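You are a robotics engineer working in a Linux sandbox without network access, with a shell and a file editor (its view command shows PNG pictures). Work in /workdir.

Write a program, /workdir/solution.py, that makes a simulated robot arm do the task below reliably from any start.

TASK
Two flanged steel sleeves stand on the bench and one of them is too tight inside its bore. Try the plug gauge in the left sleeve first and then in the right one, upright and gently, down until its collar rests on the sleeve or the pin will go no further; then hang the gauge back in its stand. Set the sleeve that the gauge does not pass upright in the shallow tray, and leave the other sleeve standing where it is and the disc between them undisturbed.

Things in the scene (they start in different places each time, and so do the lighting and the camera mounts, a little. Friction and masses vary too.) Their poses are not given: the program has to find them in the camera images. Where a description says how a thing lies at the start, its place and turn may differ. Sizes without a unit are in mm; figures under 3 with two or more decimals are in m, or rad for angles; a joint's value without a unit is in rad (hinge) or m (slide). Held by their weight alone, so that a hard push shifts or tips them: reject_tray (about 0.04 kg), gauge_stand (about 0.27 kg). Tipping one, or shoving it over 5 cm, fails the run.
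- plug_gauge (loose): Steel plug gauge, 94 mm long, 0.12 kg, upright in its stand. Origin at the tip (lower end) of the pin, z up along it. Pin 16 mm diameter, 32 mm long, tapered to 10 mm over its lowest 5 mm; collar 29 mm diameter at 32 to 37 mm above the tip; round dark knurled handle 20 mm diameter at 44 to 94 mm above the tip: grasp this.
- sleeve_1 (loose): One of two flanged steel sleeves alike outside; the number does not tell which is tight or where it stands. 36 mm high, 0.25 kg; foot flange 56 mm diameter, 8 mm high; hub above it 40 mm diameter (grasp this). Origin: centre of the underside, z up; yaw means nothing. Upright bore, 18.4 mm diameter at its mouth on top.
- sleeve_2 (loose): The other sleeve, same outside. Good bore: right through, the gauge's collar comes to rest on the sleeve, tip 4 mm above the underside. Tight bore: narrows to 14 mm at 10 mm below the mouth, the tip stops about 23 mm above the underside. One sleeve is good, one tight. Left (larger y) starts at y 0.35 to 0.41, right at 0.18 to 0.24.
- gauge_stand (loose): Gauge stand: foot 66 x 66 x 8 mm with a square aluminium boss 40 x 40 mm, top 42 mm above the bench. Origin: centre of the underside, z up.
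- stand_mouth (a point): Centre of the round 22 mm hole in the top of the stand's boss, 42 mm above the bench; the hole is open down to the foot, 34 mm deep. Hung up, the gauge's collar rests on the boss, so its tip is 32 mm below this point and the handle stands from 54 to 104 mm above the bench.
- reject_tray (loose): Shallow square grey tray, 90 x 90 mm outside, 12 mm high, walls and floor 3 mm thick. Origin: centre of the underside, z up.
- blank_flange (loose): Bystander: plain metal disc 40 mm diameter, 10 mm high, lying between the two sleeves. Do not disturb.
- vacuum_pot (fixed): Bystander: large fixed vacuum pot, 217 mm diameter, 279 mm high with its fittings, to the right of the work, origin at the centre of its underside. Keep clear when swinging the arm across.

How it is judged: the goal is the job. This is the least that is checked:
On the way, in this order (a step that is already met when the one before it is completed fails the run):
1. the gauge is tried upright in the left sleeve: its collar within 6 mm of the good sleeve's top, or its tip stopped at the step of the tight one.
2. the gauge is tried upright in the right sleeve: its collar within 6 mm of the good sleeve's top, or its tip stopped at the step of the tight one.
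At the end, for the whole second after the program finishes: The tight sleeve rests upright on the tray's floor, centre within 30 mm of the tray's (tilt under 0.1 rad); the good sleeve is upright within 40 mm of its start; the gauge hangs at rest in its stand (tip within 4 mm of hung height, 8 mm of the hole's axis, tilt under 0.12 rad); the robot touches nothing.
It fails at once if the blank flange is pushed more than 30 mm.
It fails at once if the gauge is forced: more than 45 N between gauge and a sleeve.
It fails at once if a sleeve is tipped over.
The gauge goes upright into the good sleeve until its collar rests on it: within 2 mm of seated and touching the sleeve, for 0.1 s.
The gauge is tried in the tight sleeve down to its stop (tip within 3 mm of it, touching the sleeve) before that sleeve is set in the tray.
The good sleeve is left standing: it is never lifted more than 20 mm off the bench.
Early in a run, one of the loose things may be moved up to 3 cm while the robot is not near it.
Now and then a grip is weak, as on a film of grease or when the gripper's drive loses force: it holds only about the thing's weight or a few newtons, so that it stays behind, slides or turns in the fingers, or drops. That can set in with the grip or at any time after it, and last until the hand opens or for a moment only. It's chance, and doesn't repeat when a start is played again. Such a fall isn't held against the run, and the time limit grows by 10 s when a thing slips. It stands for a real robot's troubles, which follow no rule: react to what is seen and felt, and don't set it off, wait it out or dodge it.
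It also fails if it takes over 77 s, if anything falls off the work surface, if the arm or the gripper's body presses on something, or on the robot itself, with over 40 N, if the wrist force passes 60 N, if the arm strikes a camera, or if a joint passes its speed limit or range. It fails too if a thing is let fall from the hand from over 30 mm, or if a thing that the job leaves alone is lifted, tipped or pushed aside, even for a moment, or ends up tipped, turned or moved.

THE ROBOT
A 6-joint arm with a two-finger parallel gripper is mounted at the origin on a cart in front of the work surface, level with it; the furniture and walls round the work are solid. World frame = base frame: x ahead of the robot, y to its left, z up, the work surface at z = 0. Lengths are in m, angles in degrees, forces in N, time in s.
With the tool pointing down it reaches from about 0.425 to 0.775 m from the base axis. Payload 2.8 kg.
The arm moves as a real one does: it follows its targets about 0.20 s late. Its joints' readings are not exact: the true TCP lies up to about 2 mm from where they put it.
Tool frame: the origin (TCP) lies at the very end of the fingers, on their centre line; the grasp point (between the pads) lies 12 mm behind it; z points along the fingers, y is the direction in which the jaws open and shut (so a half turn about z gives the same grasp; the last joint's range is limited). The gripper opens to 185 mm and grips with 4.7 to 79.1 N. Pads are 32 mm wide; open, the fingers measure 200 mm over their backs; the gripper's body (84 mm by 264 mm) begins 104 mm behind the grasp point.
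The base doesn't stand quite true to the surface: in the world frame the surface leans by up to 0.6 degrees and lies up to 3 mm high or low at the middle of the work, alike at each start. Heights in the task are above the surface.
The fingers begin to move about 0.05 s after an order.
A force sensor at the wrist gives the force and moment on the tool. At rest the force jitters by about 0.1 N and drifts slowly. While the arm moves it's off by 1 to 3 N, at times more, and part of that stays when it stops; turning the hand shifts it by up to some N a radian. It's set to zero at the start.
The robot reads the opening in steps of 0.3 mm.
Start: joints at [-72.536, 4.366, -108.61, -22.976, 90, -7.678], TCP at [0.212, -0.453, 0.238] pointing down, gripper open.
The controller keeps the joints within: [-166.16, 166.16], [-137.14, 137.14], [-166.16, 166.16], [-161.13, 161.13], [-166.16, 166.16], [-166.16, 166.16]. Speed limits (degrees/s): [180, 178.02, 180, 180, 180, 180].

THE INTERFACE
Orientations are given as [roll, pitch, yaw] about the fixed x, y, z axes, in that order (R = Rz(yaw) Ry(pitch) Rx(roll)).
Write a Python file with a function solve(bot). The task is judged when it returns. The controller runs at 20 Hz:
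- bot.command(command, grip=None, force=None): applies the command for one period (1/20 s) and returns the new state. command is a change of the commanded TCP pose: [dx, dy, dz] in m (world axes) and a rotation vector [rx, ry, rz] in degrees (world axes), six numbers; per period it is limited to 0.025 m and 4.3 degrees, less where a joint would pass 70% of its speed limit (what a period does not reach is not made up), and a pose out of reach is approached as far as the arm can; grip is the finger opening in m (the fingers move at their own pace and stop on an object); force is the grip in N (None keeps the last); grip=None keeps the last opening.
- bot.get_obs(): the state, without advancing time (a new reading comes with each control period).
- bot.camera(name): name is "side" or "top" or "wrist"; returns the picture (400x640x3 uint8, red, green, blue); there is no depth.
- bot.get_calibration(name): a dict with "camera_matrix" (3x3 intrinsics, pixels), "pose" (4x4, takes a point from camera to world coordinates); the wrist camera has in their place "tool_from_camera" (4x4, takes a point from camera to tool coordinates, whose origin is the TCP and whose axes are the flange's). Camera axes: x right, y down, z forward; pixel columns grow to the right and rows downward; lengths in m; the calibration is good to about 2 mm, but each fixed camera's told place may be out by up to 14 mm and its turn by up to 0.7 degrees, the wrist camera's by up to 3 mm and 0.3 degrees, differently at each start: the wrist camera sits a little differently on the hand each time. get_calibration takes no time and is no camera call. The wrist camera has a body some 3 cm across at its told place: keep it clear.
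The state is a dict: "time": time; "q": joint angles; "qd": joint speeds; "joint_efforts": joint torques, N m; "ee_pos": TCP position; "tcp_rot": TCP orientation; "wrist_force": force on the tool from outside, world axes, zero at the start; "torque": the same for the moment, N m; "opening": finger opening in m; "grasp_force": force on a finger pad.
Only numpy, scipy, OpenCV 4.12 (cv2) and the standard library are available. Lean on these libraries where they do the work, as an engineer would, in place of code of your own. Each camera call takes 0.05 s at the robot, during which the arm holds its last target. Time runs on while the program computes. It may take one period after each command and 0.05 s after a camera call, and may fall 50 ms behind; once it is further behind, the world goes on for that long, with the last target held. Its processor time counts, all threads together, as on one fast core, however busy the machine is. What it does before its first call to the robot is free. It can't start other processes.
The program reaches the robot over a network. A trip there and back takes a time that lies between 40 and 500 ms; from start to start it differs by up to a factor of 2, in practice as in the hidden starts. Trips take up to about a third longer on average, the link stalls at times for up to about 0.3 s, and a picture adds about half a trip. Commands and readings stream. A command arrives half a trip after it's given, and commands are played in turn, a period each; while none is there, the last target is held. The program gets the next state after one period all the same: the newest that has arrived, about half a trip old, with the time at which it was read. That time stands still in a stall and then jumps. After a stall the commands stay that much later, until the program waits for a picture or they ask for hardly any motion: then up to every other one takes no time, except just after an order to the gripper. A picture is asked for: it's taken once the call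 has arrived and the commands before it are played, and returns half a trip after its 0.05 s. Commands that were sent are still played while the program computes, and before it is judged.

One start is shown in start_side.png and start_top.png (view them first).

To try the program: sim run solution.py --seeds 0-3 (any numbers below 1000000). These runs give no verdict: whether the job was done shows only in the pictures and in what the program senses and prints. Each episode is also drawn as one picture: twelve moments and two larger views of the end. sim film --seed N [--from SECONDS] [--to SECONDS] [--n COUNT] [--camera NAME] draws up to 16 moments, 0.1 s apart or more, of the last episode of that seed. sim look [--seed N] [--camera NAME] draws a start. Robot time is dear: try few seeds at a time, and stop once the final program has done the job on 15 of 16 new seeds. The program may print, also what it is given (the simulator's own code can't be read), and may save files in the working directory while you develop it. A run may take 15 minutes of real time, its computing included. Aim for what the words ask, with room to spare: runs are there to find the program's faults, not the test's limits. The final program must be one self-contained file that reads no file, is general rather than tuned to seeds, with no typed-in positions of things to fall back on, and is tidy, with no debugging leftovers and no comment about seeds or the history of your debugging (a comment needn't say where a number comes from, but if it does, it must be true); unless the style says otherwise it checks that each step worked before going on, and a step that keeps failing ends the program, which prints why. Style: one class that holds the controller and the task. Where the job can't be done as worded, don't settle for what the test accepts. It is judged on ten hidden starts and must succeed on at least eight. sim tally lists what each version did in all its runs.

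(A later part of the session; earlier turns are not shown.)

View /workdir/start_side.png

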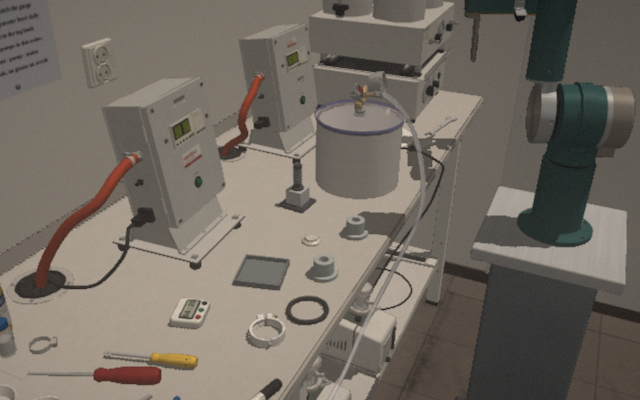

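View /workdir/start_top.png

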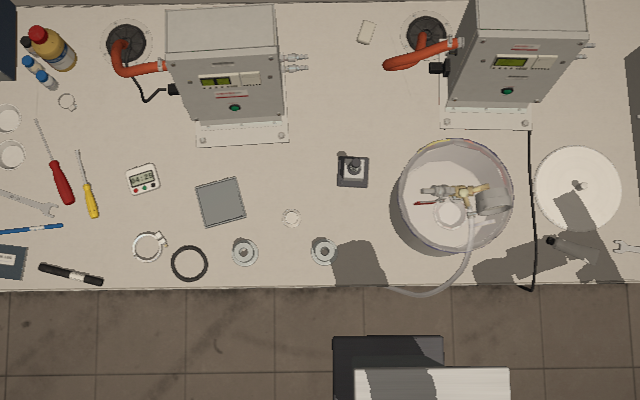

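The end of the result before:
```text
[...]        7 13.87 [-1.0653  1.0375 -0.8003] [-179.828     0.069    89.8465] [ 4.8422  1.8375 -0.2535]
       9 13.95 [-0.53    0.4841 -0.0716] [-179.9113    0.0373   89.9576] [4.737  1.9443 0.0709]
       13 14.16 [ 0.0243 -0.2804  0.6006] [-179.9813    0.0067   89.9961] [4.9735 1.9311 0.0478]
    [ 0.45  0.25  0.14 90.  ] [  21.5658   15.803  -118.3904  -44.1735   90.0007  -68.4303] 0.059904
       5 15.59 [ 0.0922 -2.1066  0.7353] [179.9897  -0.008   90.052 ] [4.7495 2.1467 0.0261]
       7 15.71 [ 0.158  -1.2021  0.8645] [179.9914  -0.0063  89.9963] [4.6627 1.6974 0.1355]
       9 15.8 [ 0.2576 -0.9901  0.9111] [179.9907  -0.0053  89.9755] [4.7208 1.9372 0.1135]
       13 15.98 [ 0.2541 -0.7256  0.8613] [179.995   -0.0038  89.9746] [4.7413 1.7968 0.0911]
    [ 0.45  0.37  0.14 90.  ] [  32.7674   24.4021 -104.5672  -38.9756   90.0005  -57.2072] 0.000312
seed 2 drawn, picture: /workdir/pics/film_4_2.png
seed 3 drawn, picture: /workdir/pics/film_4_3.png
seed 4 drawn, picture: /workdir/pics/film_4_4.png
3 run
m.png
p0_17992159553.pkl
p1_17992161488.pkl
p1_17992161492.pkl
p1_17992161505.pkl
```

```bash
cd /workdir; python3 -c "
import cv2,numpy as np,pickle,glob
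for k,f in enumerate(sorted(glob.glob('d/p1_*'))):
  cal,S=pickle.load(open(f,'rb'))
  print(cal['wrist'])
  I=[s[1][...,::-1] for s in S]
  cv2.imwrite('d/m%d.png'%k,np.vstack([np.hstack(I[i:i+2]) for i in (0,2,4,6,8)]))"
```

View /workdir/d/m0.png

View /workdir/d/m1.png

View /workdir/d/m2.png

```text
{'camera_matrix': array([[389.06666465,   0.        , 320.1911275 ],
       [  0.        , 389.06666465, 202.83354012],
       [  0.        ,   0.        ,   1.        ]]), 'tool_from_camera': array([[-6.36076878e-04, -9.69739930e-01, -2.44139437e-01,
         8.00980595e-02],
       [ 9.99998384e-01, -2.06332662e-04, -1.78581075e-03,
         1.10211872e-02],
       [ 1.68139805e-03, -2.44140178e-01,  9.69738494e-01,
        -2.10091405e-01],
       [ 0.00000000e+00,  0.00000000e+00,  0.00000000e+00,
         1.00000000e+00]])}
{'camera_matrix': array([[389.06666465,   0.        , 320.1911275 ],
       [  0.        , 389.06666465, 202.83354012],
       [  0.        ,   0.        ,   1.        ]]), 'tool_from_camera': array([[-6.36076878e-04, -9.69739930e-01, -2.44139437e-01,
         8.00991516e-02],
       [ 9.99998384e-01, -2.06332662e-04, -1.78581075e-03,
         1.10198469e-02],
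       [ 1.68139805e-03, -2.44140178e-01,  9.69738494e-01,
        -2.10088437e-01],
       [ 0.00000000e+00,  0.00000000e+00,  0.00000000e+00,
         1.00000000e+00]])}
{'camera_matrix': array([[389.06666465,   0.        , 320.1911275 ],
       [  0.        , 389.06666465, 202.83354012],
       [  0.        ,   0.        ,   1.        ]]), 'tool_from_camera': array([[-6.36076878e-04, -9.69739930e-01, -2.44139437e-01,
         8.01005732e-02],
       [ 9.99998384e-01, -2.06332662e-04, -1.78581075e-03,
         1.10192729e-02],
       [ 1.68139805e-03, -2.44140178e-01,  9.69738494e-01,
        -2.10089144e-01],
       [ 0.00000000e+00,  0.00000000e+00,  0.00000000e+00,
         1.00000000e+00]])}
```

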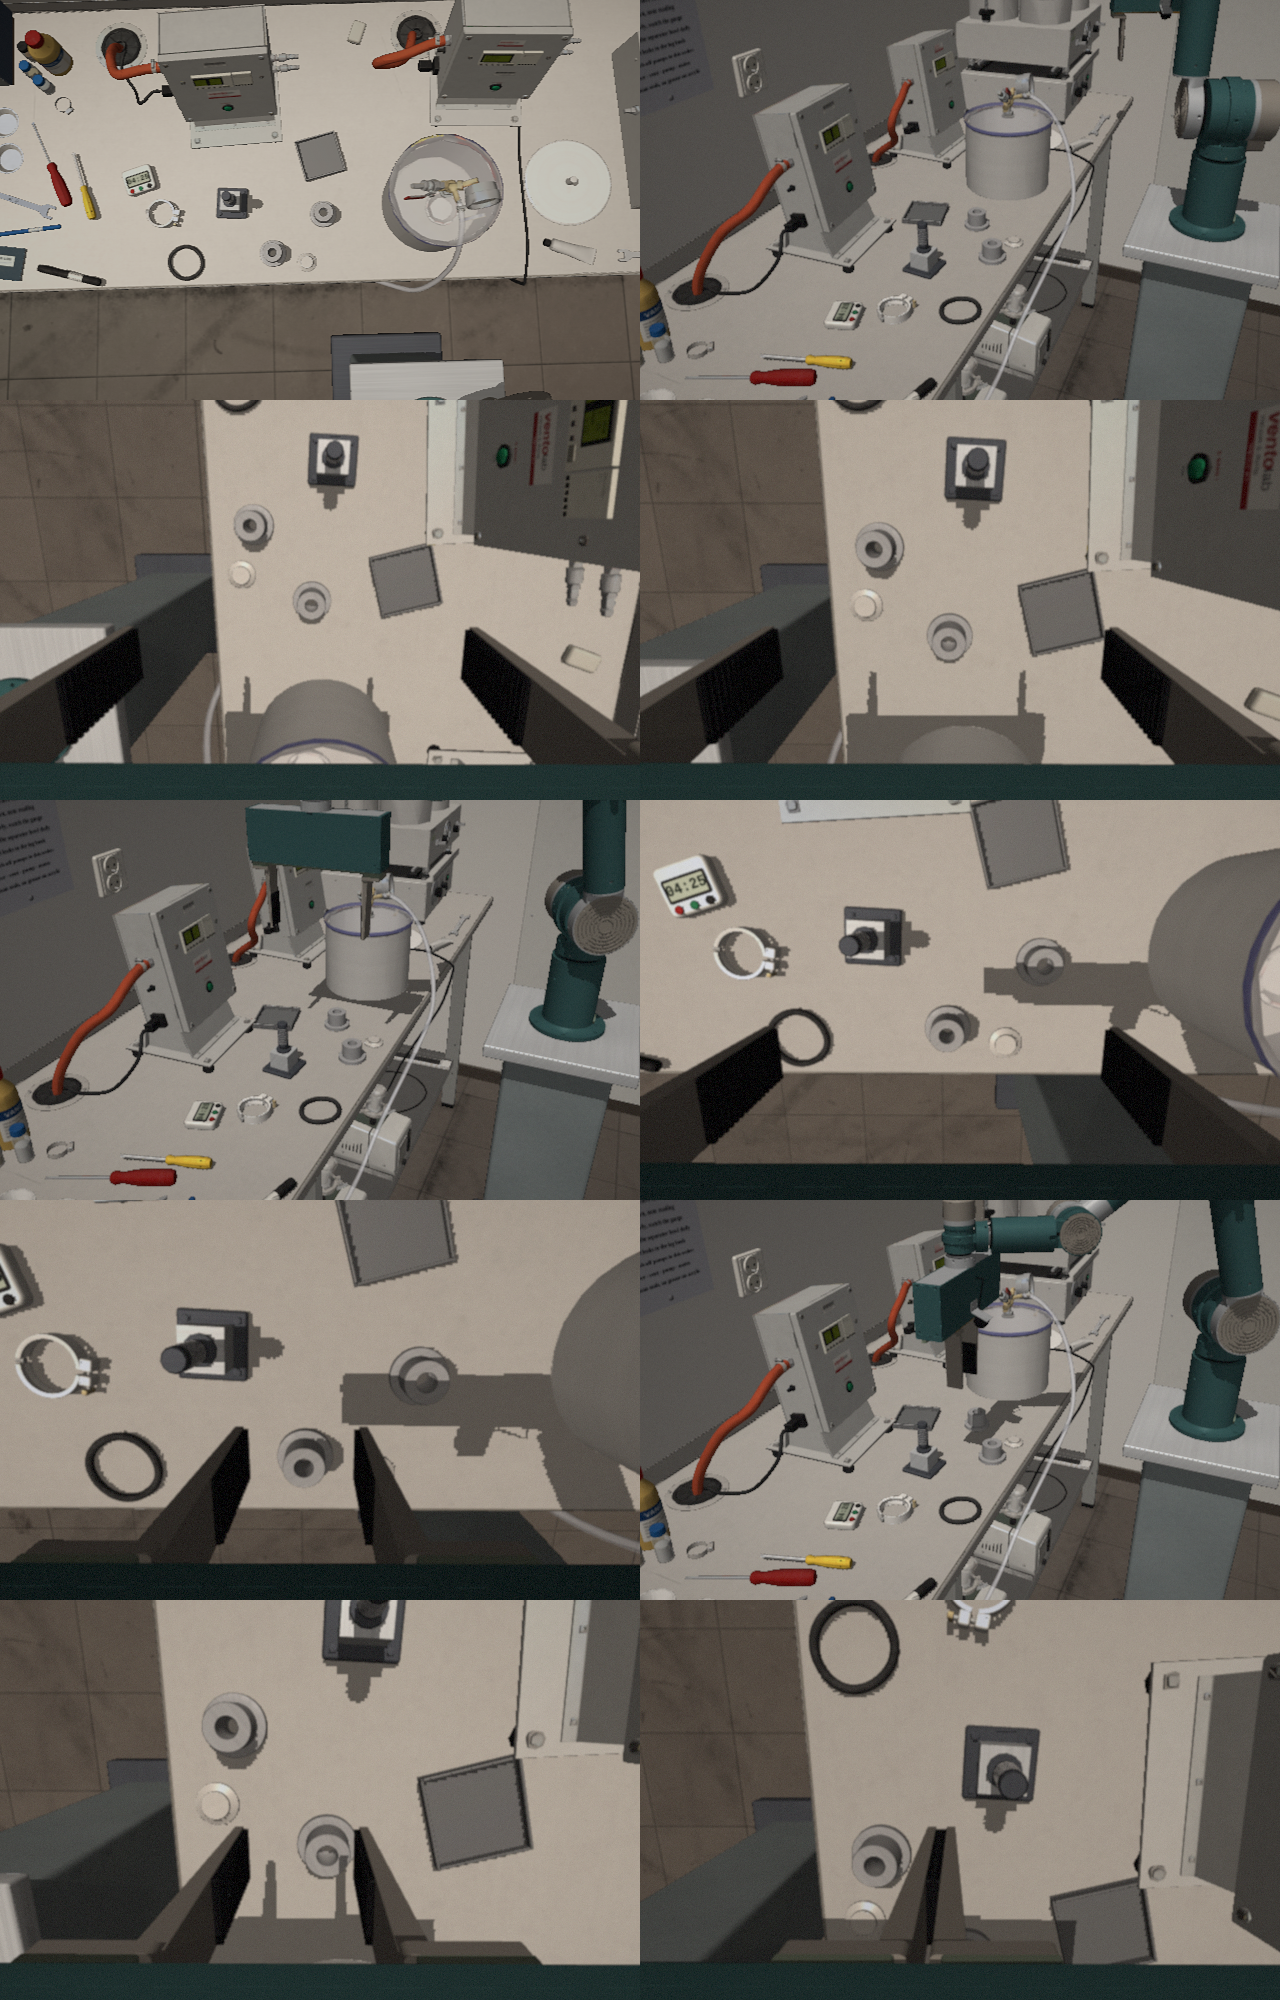

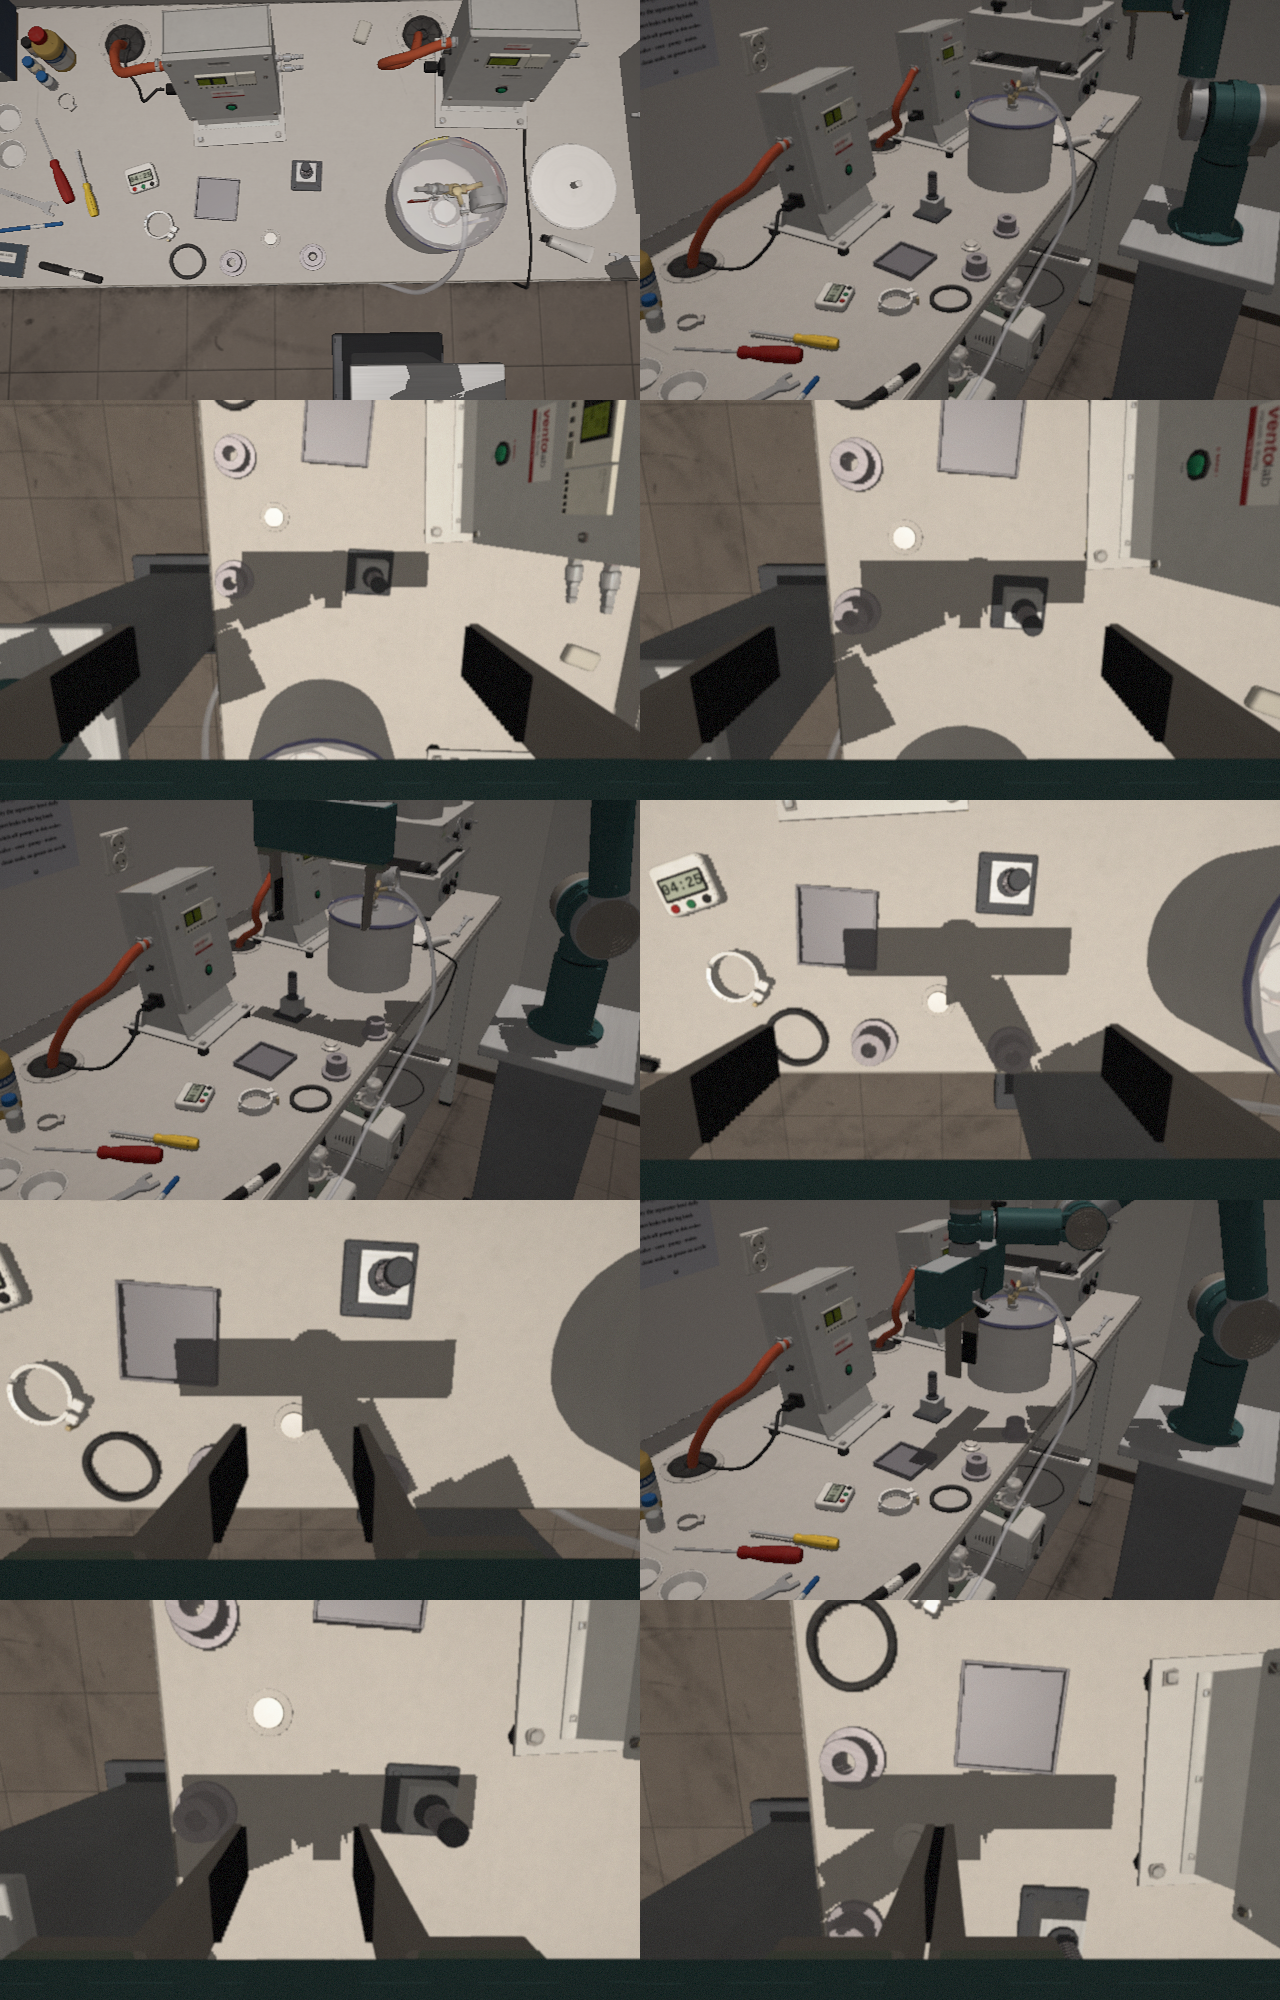

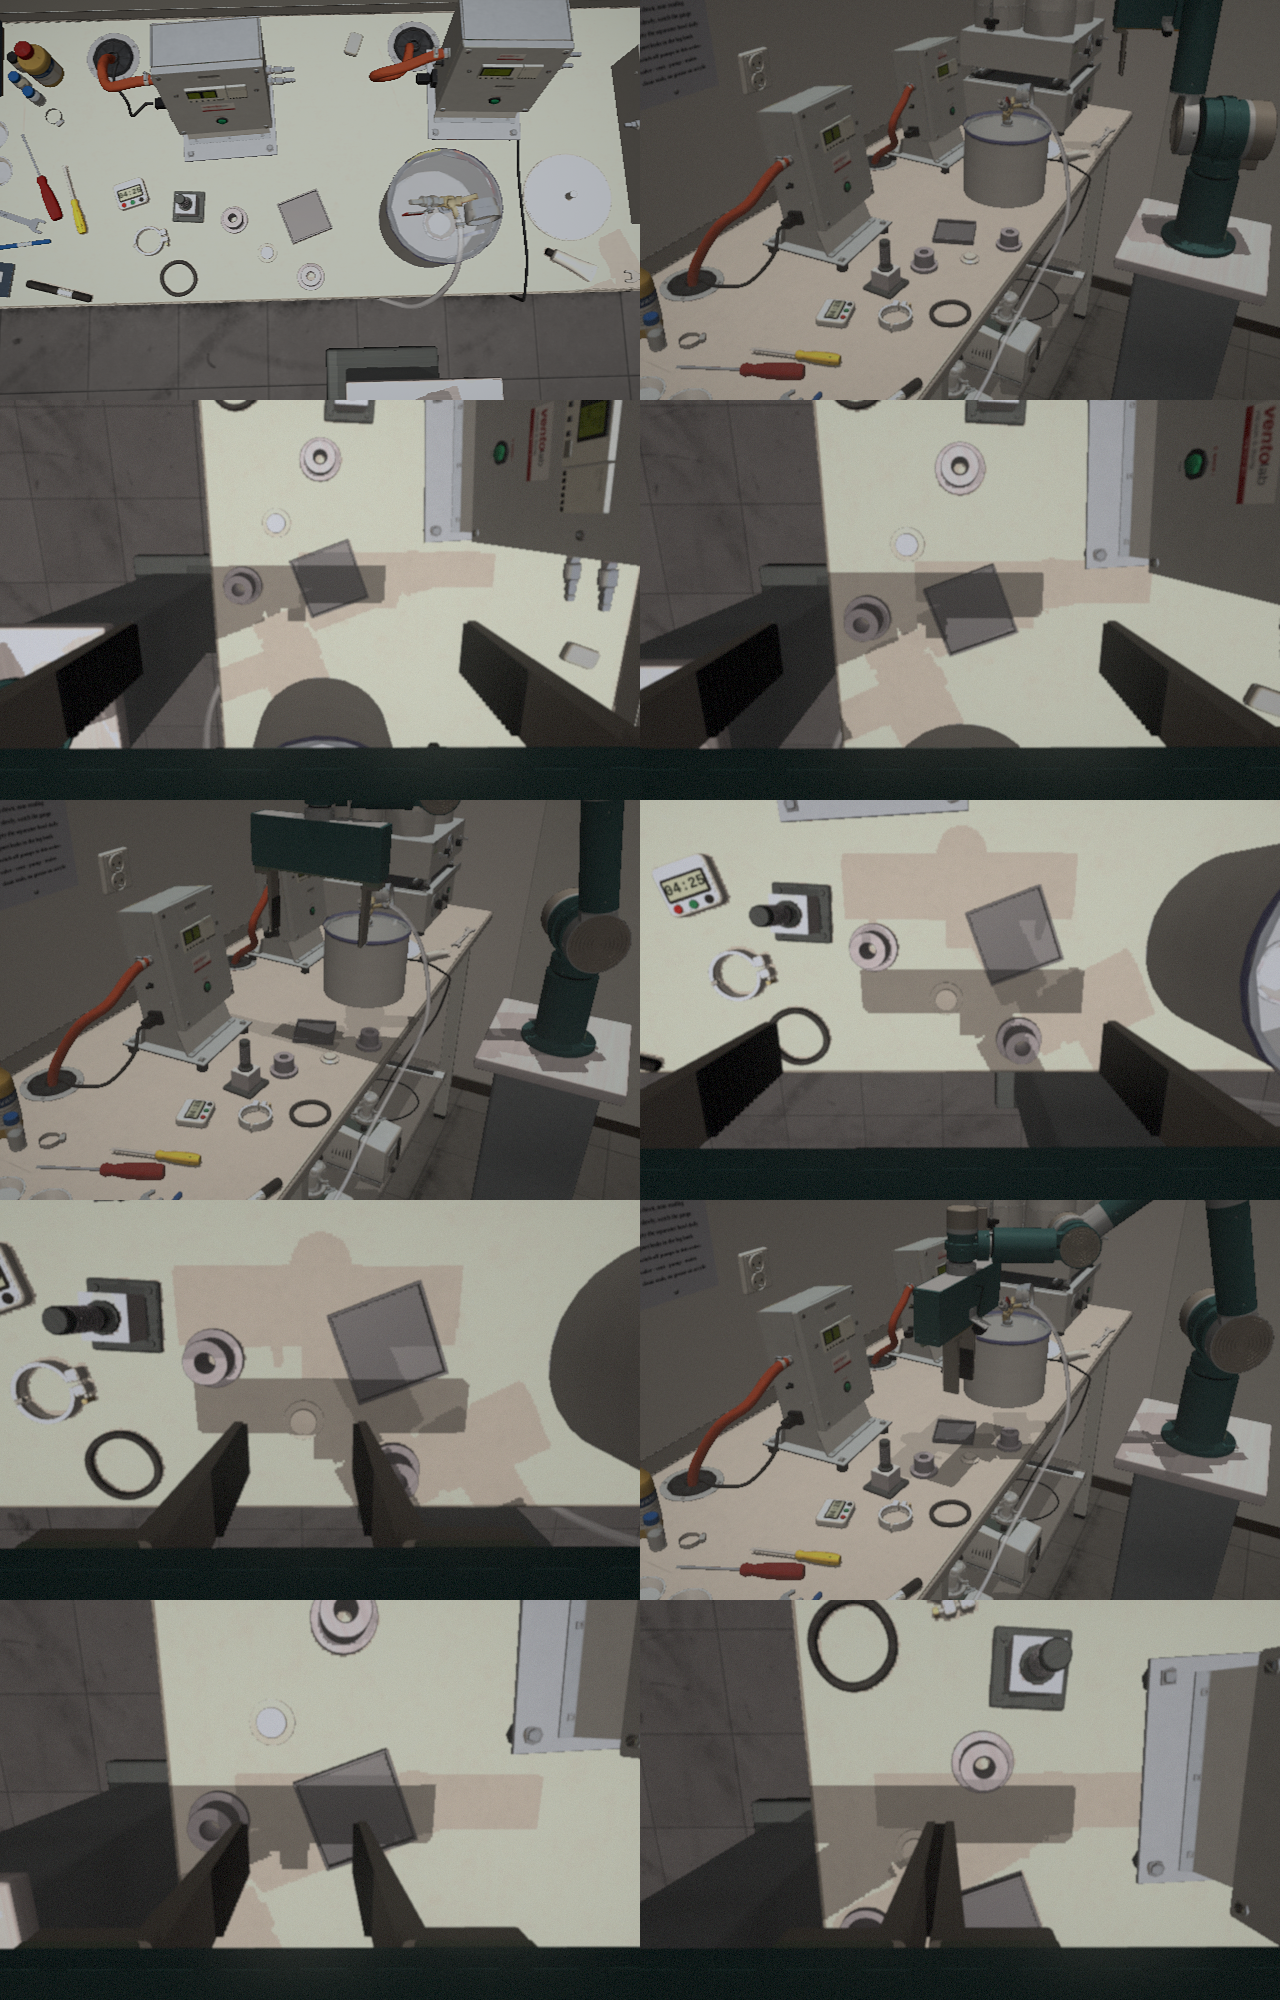

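```bash
cd /workdir; cat > t.py <<'E'
import cv2,numpy as np,pickle,glob
from scipy.spatial.transform import Rotation as Ro
np.set_printoptions(precision=4,suppress=True)
F=sorted(glob.glob('d/p1_*'))
cal,S=pickle.load(open(F[0],'rb'))
def P(i):
    n,im,o=S[i]
    if n=='wrist':
        T=np.eye(4);T[:3,:3]=Ro.from_euler('xyz',o['tcp_rot'],degrees=True).as_matrix();T[:3,3]=o['ee_pos'];T=T@cal[n]['tool_from_camera']
    else:T=cal[n]['pose']
    return cal[n]['camera_matrix']@np.linalg.inv(T)[:3]
def tri(i,a,j,b):
    X=cv2.triangulatePoints(P(i),P(j),np.array(a,float),np.array(b,float));return (X[:3]/X[3]).ravel()
print('box top L',tri(0,(160,42),1,(145,129)),'R',tri(0,(268,37),1,(207,99)))
print('box bottom L',tri(0,(198,118),1,(193,233)),'button',tri(0,(228,107),1,(209,186)), tri(2,(505,55),3,(558,66)))
print('plate',tri(0,(197,141),1,(208,260)),tri(0,(277,135),1,(248,222)))
print('pot rim',tri(0,(503,190),1,(372,104)),tri(0,(392,190),1,(366,134)),'valve',tri(0,(455,186),1,(368,96)),tri(0,(484,193),1,(385,86)))
print('box2',tri(0,(457,33),1,(271,40)),tri(0,(446,104),1,(305,142)))
out=[]
for f,i,c in [(0,8,(235,125)),(0,8,(328,247)),(0,9,(362,165)),(1,8,(205,210)),(1,8,(425,205)),(1,9,(215,160)),(2,8,(220,220)),(2,9,(343,160)),(2,9,(392,65)),(0,8,(218,202)),(0,8,(475,210)),(2,8,(355,210))]:
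    im=pickle.load(open(F[f],'rb'))[1][i][1][...,::-1]
    out.append(cv2.resize(im[c[1]-60:c[1]+60,c[0]-60:c[0]+60],None,fx=4,fy=4,interpolation=cv2.INTER_CUBIC))
cv2.imwrite('d/m.png',np.vstack([np.hstack(out[i:i+3]) for i in (0,3,6,9)]))
E
python3 t.py
```

View /workdir/d/m.png

```text
box top L [0.7483 0.4904 0.2856] R [0.7499 0.2961 0.2824]
box bottom L [0.6813 0.4668 0.0626] button [0.6816 0.3946 0.1331] [0.6758 0.3905 0.1238]
plate [0.6444 0.4778 0.0145] [0.6558 0.3041 0.0065]
pot rim [ 0.5084 -0.1321  0.1569] [0.484  0.0725 0.1569] valve [ 0.4966 -0.0313  0.2114] [ 0.476  -0.0815  0.2241]
box2 [ 0.7461 -0.0234  0.3282] [ 0.697  -0.0618  0.0526]
```

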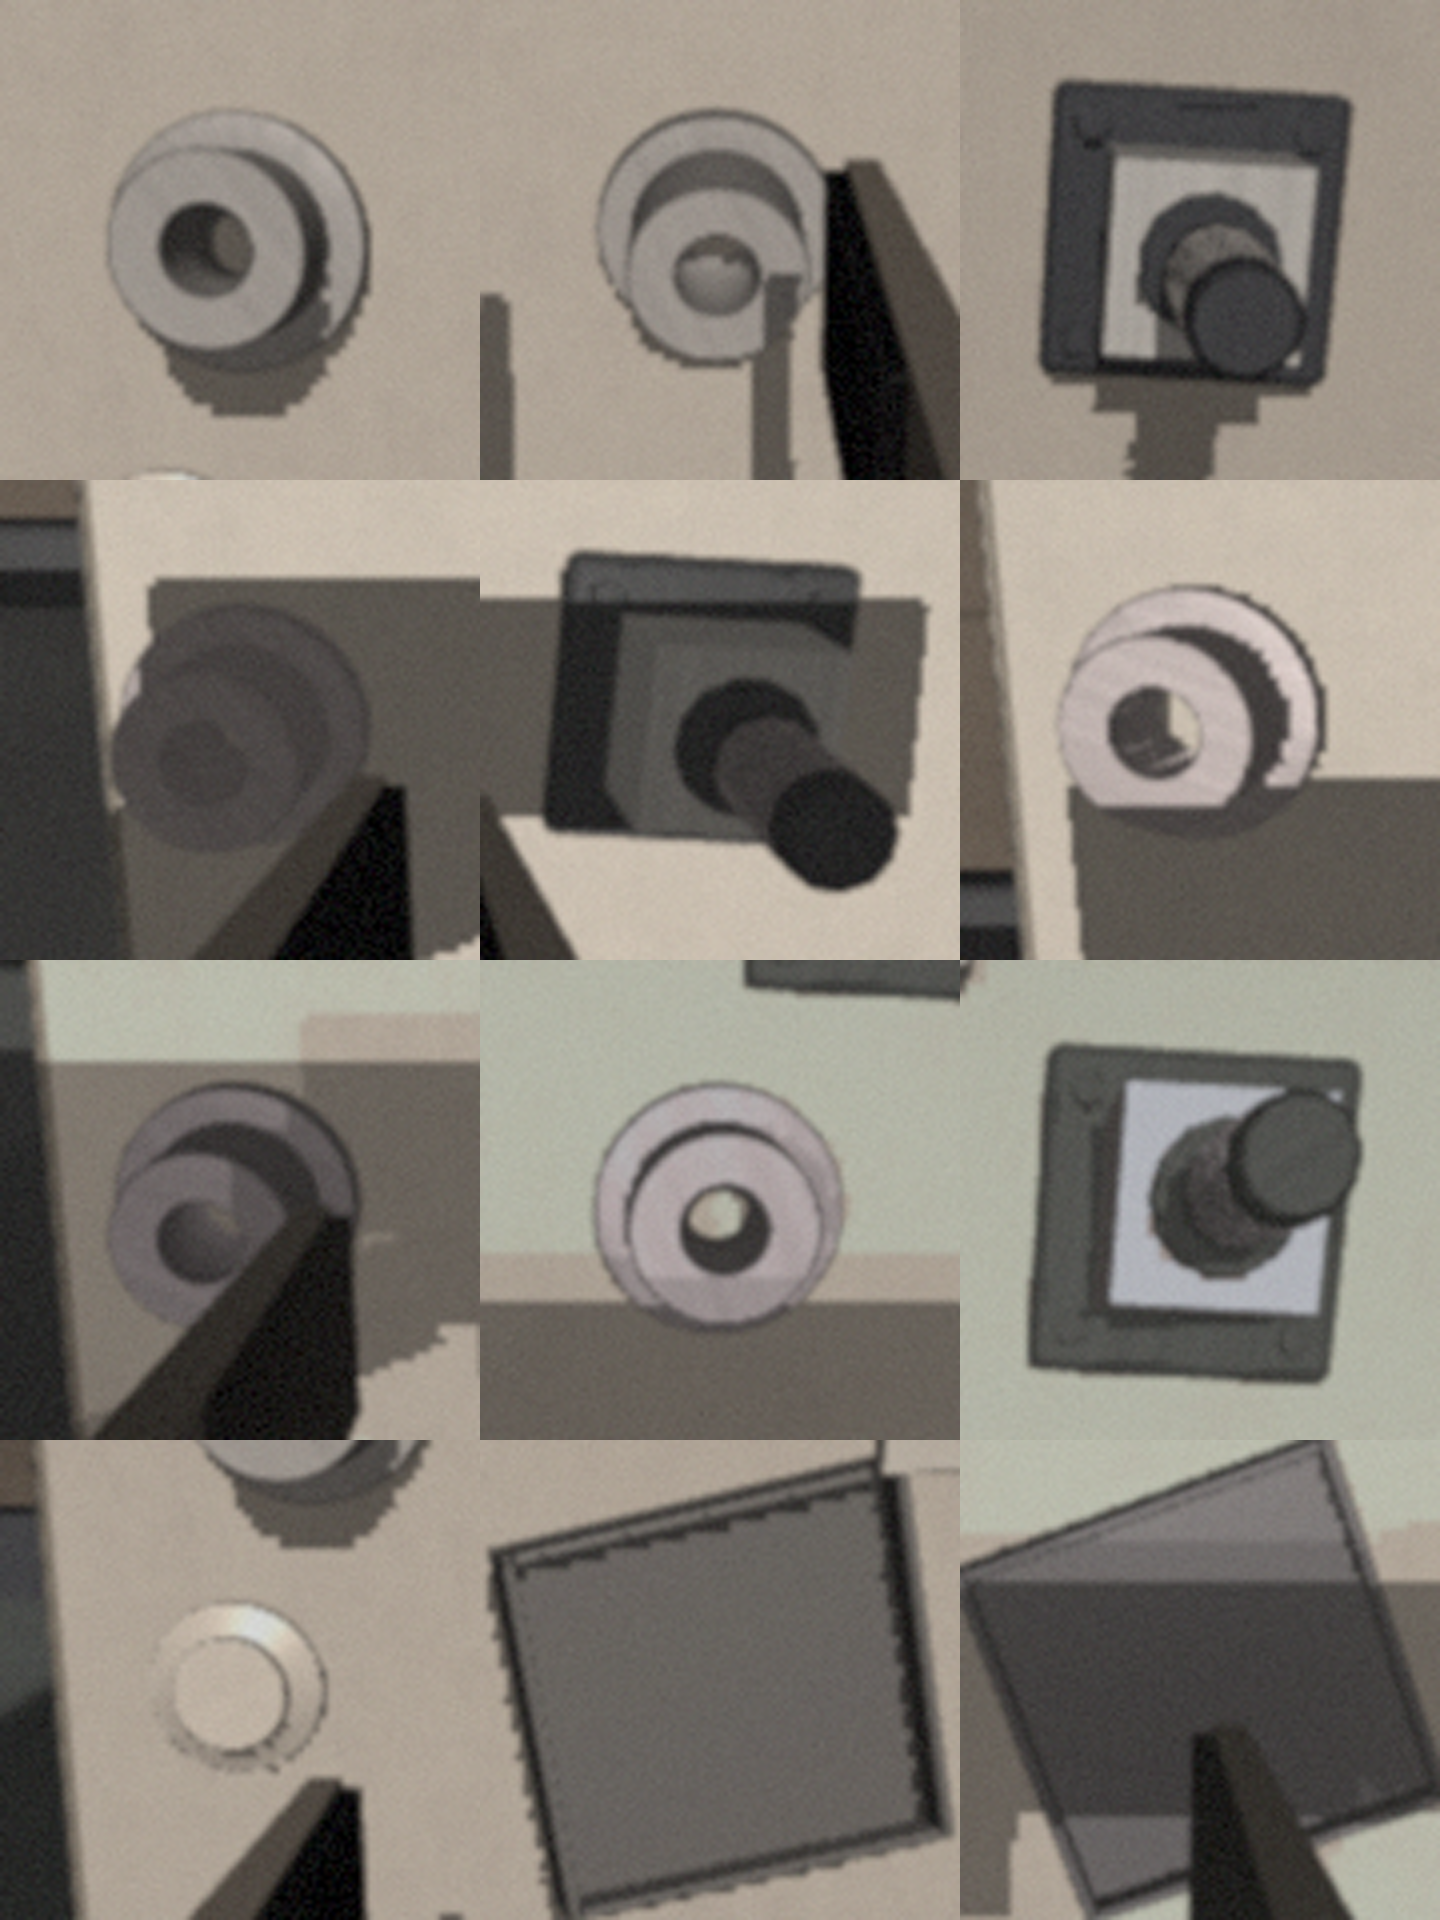

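```bash
cd /workdir; cat > head.py <<'E'
"""Gauge two sleeves with a plug gauge and set the tight one in the reject tray.

Parts are found by matching their rims to picture edges: roughly in the top camera,
then closely in the wrist camera just before each use. Every downward move that ends
on something is guarded by the wrist force. Lengths are in m, forces in N.
"""
from types import SimpleNamespace

import cv2
import numpy as np
from scipy.ndimage import map_coordinates
from scipy.spatial.transform import Rotation

MM = 1e-3
UP = np.array([0.0, 0.0, 1.0])
ROUND, SQUARE = "round", "square"

# A part is a list of rims (shape, half width, height) that show as edges, and a list
# of solids (shape, half width, bottom, top) that can hide them. Sizes in mm.
SLEEVE = dict(rims=[(ROUND, 9.2, 36), (ROUND, 20, 36), (ROUND, 28, 8)],
              solids=[(ROUND, 20, 8, 36)])
GAUGE = dict(rims=[(ROUND, 10, 94), (ROUND, 14.5, 37)],
             solids=[(ROUND, 10, 44, 94)])
STAND = dict(rims=[(ROUND, 11, 42), (SQUARE, 20, 42), (SQUARE, 33, 8)],
             solids=[(SQUARE, 20, 8, 42)])
LOADED_STAND = dict(rims=[(ROUND, 10, 104), (ROUND, 14.5, 47), (SQUARE, 20, 42), (SQUARE, 33, 8)],
                    solids=[(SQUARE, 20, 8, 42), (ROUND, 10, 54, 104)])
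TRAY = dict(rims=[(SQUARE, 45, 12), (SQUARE, 42, 12)], solids=[])
POT = dict(rims=[(ROUND, 105, 165)], solids=[])
E
cat > vis.py <<'E'
class V:
    # ------------------------------------------------------------------ geometry

    @staticmethod
    def pose(position, rotation=None):
        matrix = np.eye(4)
        matrix[:3, 3] = position
        if rotation is not None:
            matrix[:3, :3] = rotation.as_matrix()
        return matrix

    @staticmethod
    def apply(matrix, points):
        return points @ matrix[:3, :3].T + matrix[:3, 3]

    @staticmethod
    def project(view, points):
        rays = points @ view.matrix[:, :3].T + view.matrix[:, 3]
        return rays[..., :2] / rays[..., 2:]

    @staticmethod
    def rim_points(shape, half, height, count):
        """Points along a rim and the rim's direction at each."""
        if shape == ROUND:
            angle = np.arange(count) * 2 * np.pi / count
            outward = np.exp(1j * angle)
            points = half * outward
        else:
            outward = np.repeat([1, 1j, -1, -1j], count // 4)
            points = half * outward * (1 + 1j * np.tile(np.linspace(-0.85, 0.85, count // 4), 4))
        return (np.c_[points.real, points.imag, np.full(len(points), height)] * MM,
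                np.c_[-outward.imag, outward.real, np.zeros(len(points))])

    # -------------------------------------------------------------------- vision

    def make_view(self, picture, intrinsics, camera_pose):
        """A picture with its projection. Log brightness keeps edges strong in shadow."""
        image = cv2.GaussianBlur(np.log(picture.astype(np.float32) + 12), (0, 0), 0.8)
        return SimpleNamespace(image=image, edges=self.edge_field(image), eye=camera_pose[:3, 3],
                               matrix=intrinsics @ np.linalg.inv(camera_pose)[:3],
                               clear=np.ones(picture.shape[:2], np.uint8))

    @staticmethod
    def edge_field(image):
        """Colour structure tensor per pixel: (xx - yy, 2 xy, xx + yy)."""
        gx = cv2.Sobel(image, cv2.CV_32F, 1, 0, scale=0.125)
        gy = cv2.Sobel(image, cv2.CV_32F, 0, 1, scale=0.125)
        mean = np.full((1, 3), 1 / 3, np.float32)
        xx, yy, xy = (cv2.transform(a * b, mean) for a, b in ((gx, gx), (gy, gy), (gx, gy)))
        return xx - yy, 2 * xy, xx + yy

    def search(self, view, part, centre, reach, step):
        """Best match of an upright part whose origin is within reach (x, y) of centre.

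        The picture is rectified onto the plane of each rim and correlated with that rim.
        Returns the pose and a score from 0 (no edges agree) to 1.
        """
        border = int(max(rim[1] for rim in part["rims"]) * MM * 1.42 / step) + 3
        span = (np.broadcast_to(reach, 2) / step).astype(int)
        corner = centre[:2] - (span + border) * step
        size = tuple(int(n) for n in 2 * (span + border) + 1)
        square = any(rim[0] == SQUARE for rim in part["rims"])
        yaws = np.radians(np.arange(0, 90, 5) if square else [0])
        total = np.zeros((len(yaws), 2 * span[1] + 1, 2 * span[0] + 1), np.float32)
        for shape, half, height in part["rims"]:
            plane = np.array([[step, 0, corner[0]], [0, step, corner[1]],
                              [0, 0, centre[2] + height * MM], [0, 0, 1]])
            flat, clear = (cv2.warpPerspective(image, view.matrix @ plane, size,
                                               flags=cv2.INTER_LINEAR | cv2.WARP_INVERSE_MAP)
                           for image in (view.image, view.clear))
            cos2, sin2, energy = self.edge_field(flat)
            weight = cv2.erode(clear, np.ones((3, 3))) / (energy + EDGE_NOISE ** 2)
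            fields = [cv2.GaussianBlur(f * weight, (0, 0), 0.6) for f in (cos2, sin2)]
            points, tangents = self.rim_points(shape, half, height, 120)
            for k, yaw in enumerate(yaws if shape == SQUARE else [0]):
                spots = (points[:, 0] + 1j * points[:, 1]) * np.exp(1j * yaw) / step
                normals = (tangents[:, 1] - 1j * tangents[:, 0]) * np.exp(1j * yaw)
                kernel = np.zeros((2 * border + 1,) * 2, np.complex64)
                np.add.at(kernel, (np.rint(spots.imag).astype(int) + border,
                                   np.rint(spots.real).astype(int) + border), normals ** 2)
                match = sum(cv2.matchTemplate(field, np.ascontiguousarray(half_kernel), cv2.TM_CCORR)
                            for field, half_kernel in zip(fields, (kernel.real, kernel.imag)))
                total[k if shape == SQUARE else slice(None)] += match / len(points)
        k, row, column = np.unravel_index(total.argmax(), total.shape)
        position = centre + np.r_[(np.array([column, row]) - span) * step, 0]
        return (self.pose(position, Rotation.from_rotvec(yaws[k] * UP)),
                total.max() / len(part["rims"]))

    def visible_rims(self, view, part, pose):
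        """Rim points and directions (part frame) that the part itself doesn't hide."""
        rims = [self.rim_points(*rim, 64) for rim in part["rims"]]
        points, tangents = (np.vstack(column) for column in zip(*rims))
        sight = self.apply(np.linalg.inv(pose), view.eye) - points
        sight /= np.linalg.norm(sight, axis=1, keepdims=True)
        ray = (points[:, None] / MM + sight[:, None] * np.arange(2, 110, 3)[:, None])
        seen = np.ones(len(points), bool)
        for shape, half, bottom, top in part["solids"]:
            width = np.linalg.norm(ray[..., :2], 2 if shape == ROUND else np.inf, axis=2)
            seen &= ~((width < half + 1.5) & (ray[..., 2] > bottom) & (ray[..., 2] < top)).any(1)
        return points[seen], tangents[seen]

    def rim_pixels(self, view, poses, points, tangents):
        """Pixels of rim points under one or more poses, with the rim's normal there."""
        poses = np.asarray(poses)
        turn = np.swapaxes(poses[..., :3, :3], -1, -2)
        world = points @ turn + poses[..., None, :3, 3]
        pixels = self.project(view, world)
        along = self.project(view, world + tangents @ turn * MM) - pixels
        along /= np.linalg.norm(along, axis=-1, keepdims=True) + 1e-9
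        return pixels, along[..., ::-1] * [1, -1]

    @staticmethod
    def sample(image, pixels):
        return map_coordinates(image, [pixels[..., 1], pixels[..., 0]], order=1, output=np.float32)

    def edge_across(self, view, pixels, normals):
        """Squared gradient along the normals, and in all directions, at the pixels."""
        cos2, sin2, energy = (self.sample(field, pixels) for field in view.edges)
        nx, ny = normals[..., 0], normals[..., 1]
        return np.maximum(energy + cos2 * (nx * nx - ny * ny) + sin2 * 2 * nx * ny, 0) / 2, energy

    def refine(self, view, part, pose, spread):
        """Fit a pose to the nearest edges by robust least squares.

        spread is how far the pose may be off: x, y, z and turns about them, in the part's
        frame. Returns the pose and the share of the visible rim that lies on an edge.
        """
        points, tangents = self.visible_rims(view, part, pose)
        spread = np.asarray(spread, float)

        def moved(change):
            change = change * spread
            return pose @ self.pose(change[:3], Rotation.from_rotvec(change[3:]))

        offsets = np.arange(-4, 4.1, 0.5)
        change = np.zeros(6)
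        for window in (2.5, 2.0, 1.5, 1.2, 1.0, 1.0):
            trials = [moved(change + delta) for delta in np.vstack([np.zeros(6), 0.01 * np.eye(6)])]
            pixels, normals = self.rim_pixels(view, trials, points, tangents)
            slopes = ((pixels[1:] - pixels[0]) * normals[0]).sum(2).T / 0.01
            pixels, normals = pixels[0], normals[0]
            across, energy = self.edge_across(
                view, pixels[:, None] + offsets[:, None] * normals[:, None], normals[:, None])
            size = np.sqrt(across)
            left, middle, right = size[:, :-2], size[:, 1:-1], size[:, 2:]
            peak = (middle >= left) & (middle > right) & (across > 0.8 * energy)[:, 1:-1]
            where = offsets[1:-1] + 0.25 * (right - left) / np.maximum(2 * middle - left - right, 1e-9)
            strength = peak * middle ** 2 / (middle ** 2 + EDGE_NOISE ** 2)
            merit = strength / (1 + (where / window) ** 2) ** 2
            best = np.arange(len(points)), merit.argmax(1)
            clear = self.sample(view.clear, pixels) > 0.99
            weight = merit[best] * clear / PIXEL_ERROR ** 2
            error = np.clip(where[best], -5, 5)
            change += np.linalg.solve(slopes.T @ (slopes * weight[:, None]) + np.eye(6),
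                                      slopes.T @ (weight * error) - change)
        on_edge = clear & (np.abs(error) < 1.0) & (strength[best] > 0.3)
        return moved(change), on_edge.sum() / max(clear.sum(), 0.3 * len(points))
E
cat > t2.py <<'E'
import pickle,glob,time
exec(open('head.py').read());EDGE_NOISE=0.015;PIXEL_ERROR=1.0;exec(open('vis.py').read())
np.set_printoptions(precision=1,suppress=True)
v=V();cv2.setNumThreads(1)
def view(cal,s):
    n,im,o=s
    T=cal[n]['pose'] if n!='wrist' else v.pose(o['ee_pos'],Rotation.from_euler('xyz',o['tcp_rot'],degrees=True))@cal[n]['tool_from_camera']
    return v.make_view(im,cal[n]['camera_matrix'],T)
out=[]
for f in sorted(glob.glob('d/p1_*')):
    cal,S=pickle.load(open(f,'rb'))
    t=view(cal,S[0]);print(f)
    W=[(i,view(cal,S[i])) for i in (2,3,5,6,8,9)]
    for nm,part,c,r,st in [('L',SLEEVE,[.48,.38,0],[.16,.075],.0015),('R',SLEEVE,[.48,.21,0],[.16,.075],.0015),('st',LOADED_STAND,[.53,.33,0],[.17,.22],.002),('tr',TRAY,[.53,.33,0],[.17,.22],.002),('pot',POT,[.5,-.05,0],[.15,.15],.003)]:
        t0=time.time();p,s=v.search(t,part,np.array(c),r,st);print(nm,p[:3,3]*1e3,round(s,2),round(time.time()-t0,3))
        if nm=='pot':continue
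        for i,w in W:
            t0=time.time();q,s=v.search(w,part,p[:3,3],.045,.001);t1=time.time()
            q2,s2=v.refine(w,part,q,[.005,.005,.005,0,0,.1]);print('   ',i,q[:3,3]*1e3,round(s,2),q2[:3,3]*1e3,round(s2,2),round(t1-t0,3),round(time.time()-t1,3))
E
python3 t2.py
```

```text
d/p1_17992161488.pkl
L [394.5 320.    0. ] 0.59 0.022
    2 [384.5 313.    0. ] 0.73 [385.1 312.9  -5.4] 0.79 0.009 0.013
    3 [385.5 312.    0. ] 0.77 [384.5 312.1  -6.1] 0.82 0.013 0.013
    5 [383.5 315.    0. ] 0.74 [383.2 315.2  -1.7] 0.86 0.01 0.009
    6 [383.5 315.    0. ] 0.75 [382.6 315.   -2.4] 0.9 0.009 0.009
    8 [385.5 313.    0. ] 0.81 [385.1 312.4  -1.4] 0.85 0.009 0.009
    9 [384.5 313.    0. ] 0.76 [384.2 311.4  -4.6] 0.89 0.01 0.008
R [478.5 210.    0. ] 0.67 0.013
    2 [467.5 204.    0. ] 0.71 [467.2 205.1   5.1] 0.78 0.011 0.019
    3 [465.5 203.    0. ] 0.74 [465.9 201.5  -6.1] 0.86 0.016 0.016
    5 [463.5 206.    0. ] 0.65 [464.2 206.1  -0.1] 0.76 0.009 0.01
    6 [463.5 206.    0. ] 0.69 [463.7 205.7  -1.2] 0.8 0.012 0.009
    8 [465.5 203.    0. ] 0.72 [466.  201.5  -4.7] 0.83 0.009 0.016
    9 [445.5 249.    0. ] 0.17 [444.5 246.9  -2.5] 0.2 0.016 0.017
st [506. 404.   0.] 0.62 0.115
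    2 [496. 398.   0.] 0.82 [496.4 398.2  -3.7] 0.83 0.709 0.013
    3 [496. 398.   0.] 0.87 [496.2 398.1  -3.5] 0.87 0.607 0.011
    5 [495. 399.   0.] 0.72 [494.4 400.6  -2.6] 0.89 0.624 0.01
    6 [494. 399.   0.] 0.72 [493.8 400.1  -1.7] 0.83 0.638 0.009
    8 [495. 397.   0.] 0.44 [495.8 398.   -2.4] 0.92 0.592 0.009
    9 [496. 398.   0.] 0.72 [495.5 398.1  -2.6] 0.81 0.598 0.01
tr [600. 204.   0.] 0.86 0.074
    2 [600. 236.   0.] 0.84 [602.3 234.5  -6.4] 0.87 0.682 0.007
    3 [600. 237.   0.] 0.85 [601.  235.   -3.3] 0.79 0.68 0.007
    5 [597. 237.   0.] 0.67 [599.7 235.8  -8. ] 0.92 0.68 0.007
    6 [598. 238.   0.] 0.53 [599.  235.8  -6.8] 0.99 0.679 0.006
    8 [599. 236.   0.] 0.91 [600.  234.9  -1.8] 0.93 0.696 0.008
    9 [598. 241.   0.] 0.74 [599.9 238.7  -4.3] 0.52 0.754 0.008
pot [494. -32.   0.] 0.77 0.022
d/p1_17992161492.pkl
L [367.5 393.5   0. ] 0.51 0.021
    2 [363.5 402.5   0. ] 0.63 [363.  404.2  -8.6] 0.72 0.014 0.016
    3 [364.5 404.5   0. ] 0.66 [365.  403.8  -0.1] 0.74 0.015 0.015
    5 [365.5 405.5   0. ] 0.74 [365.6 406.2  -1.9] 0.9 0.014 0.016
    6 [354.5 385.5   0. ] 0.17 [351.6 386.6  -5.9] 0.26 0.014 0.015
    8 [364.5 402.5   0. ] 0.4 [364.7 403.4  -0.7] 0.87 0.015 0.014
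    9 [364.5 403.5   0. ] 0.69 [364.9 403.5  -0.7] 0.82 0.014 0.014
R [561.  235.5   0. ] 0.58 0.022
    2 [557.  237.5   0. ] 0.57 [558.  238.9  -1.3] 0.37 0.014 0.014
    3 [559.  230.5   0. ] 0.43 [559.6 229.   -5.2] 0.17 0.015 0.014
    5 [556.  238.5   0. ] 0.55 [556.3 238.6  -0.9] 0.35 0.014 0.015
    6 [550.  240.5   0. ] 0.45 [550.2 239.5  -6.6] 0.3 0.015 0.015
    8 [556.  239.5   0. ] 0.4 [558.6 237.7  -7. ] 0.31 0.014 0.015
    9 [558.  238.5   0. ] 0.26 [558.3 238.4   1.1] 0.22 0.016 0.017
st [550. 234.   0.] 0.67 0.127
    2 [550. 246.   0.] 0.73 [551.3 244.6  -7.2] 0.71 0.859 0.019
    3 [550. 246.   0.] 0.73 [551.3 244.4  -6.1] 0.78 0.84 0.016
    5 [552. 248.   0.] 0.8 [552.1 247.7  -4. ] 0.82 0.765 0.019
    6 [552. 247.   0.] 0.78 [551.9 247.1  -3.7] 0.74 0.781 0.019
    8 [550. 246.   0.] 0.63 [552.  244.4  -6. ] 0.78 0.78 0.019
    9 [549. 244.   0.] 0.41 [550.4 243.5  -1.5] 0.39 0.782 0.018
tr [498. 430.   0.] 0.77 0.109
    2 [501. 436.   0.] 0.61 [501.1 436.    2.4] 0.79 0.696 0.007
    3 [504. 436.   0.] 0.61 [503.9 436.    0.8] 0.67 0.803 0.013
    5 [503. 437.   0.] 0.81 [504.1 438.7  -4. ] 0.74 0.933 0.011
    6 [503. 437.   0.] 0.84 [503.5 437.2  -1.4] 0.73 0.743 0.007
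    8 [503. 435.   0.] 0.31 [503.  435.2  -1. ] 0.95 0.763 0.007
    9 [503. 439.   0.] 0.88 [504.  438.7  -3.8] 0.8 0.729 0.012
pot [482. -44.   0.] 0.77 0.026
d/p1_17992161505.pkl
L [477. 386.   0.] 0.6 0.02
    2 [480. 397.   0.] 0.65 [479.8 396.8  12.2] 0.75 0.013 0.014
    3 [480. 397.   0.] 0.73 [479.7 397.4   7.9] 0.81 0.014 0.014
    5 [483. 401.   0.] 0.71 [481.7 401.9  -4.7] 0.81 0.014 0.016
    6 [482. 400.   0.] 0.73 [481.  401.5  -5.4] 0.84 0.013 0.014
    8 [479. 397.   0.] 0.51 [479.1 396.8   5.7] 0.8 0.015 0.013
    9 [479. 402.   0.] 0.79 [479.6 401.2   3.3] 0.78 0.014 0.014
R [352.5 232.5   0. ] 0.55 0.02
    2 [365.5 226.5   0. ] 0.62 [366.  225.8  -1.3] 0.76 0.013 0.014
    3 [366.5 226.5   0. ] 0.68 [366.2 226.   -0.9] 0.86 0.013 0.013
    5 [368.5 227.5   0. ] 0.67 [367.4 226.9  -3.3] 0.83 0.013 0.014
    6 [370.5 226.5   0. ] 0.24 [369.9 227.5   1.7] 0.36 0.013 0.015
    8 [366.5 226.5   0. ] 0.56 [365.1 225.   -4. ] 0.73 0.013 0.015
    9 [370.5 252.5   0. ] 0.18 [372.  254.2   1.5] 0.27 0.014 0.015
st [510. 480.   0.] 0.62 0.098
    2 [520. 476.   0.] 0.18 [518.8 477.8  -0.5] 0.74 0.601 0.009
    3 [517. 477.   0.] 0.16 [518.7 477.8  -1.5] 0.66 0.71 0.009
    5 [521. 477.   0.] 0.73 [520.8 480.   -4.5] 0.86 0.588 0.01
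    6 [521. 478.   0.] 0.66 [520.5 479.6  -4.8] 0.75 0.592 0.01
    8 [478. 436.   0.] 0.02 [478.1 437.1   0.2] 0.06 0.591 0.008
    9 [518. 479.   0.] 0.7 [519.6 479.3  -7.7] 0.77 0.592 0.01
tr [482. 242.   0.] 0.83 0.106
    2 [494. 239.   0.] 0.77 [493.8 238.4   2.8] 0.59 0.83 0.007
    3 [492. 239.   0.] 0.82 [492.6 236.3  -5.9] 0.64 0.702 0.007
    5 [496. 239.   0.] 0.86 [496.8 240.3   2.9] 0.7 0.699 0.007
    6 [496. 239.   0.] 0.84 [496.8 240.1   1. ] 0.66 0.685 0.007
    8 [491. 237.   0.] 0.74 [491.6 235.9  -5.6] 0.59 0.767 0.009
    9 [503. 283.   0.] 0.58 [503.8 282.9  -0.4] 0.27 0.721 0.008
pot [473. -23.   0.] 0.78 0.02
```

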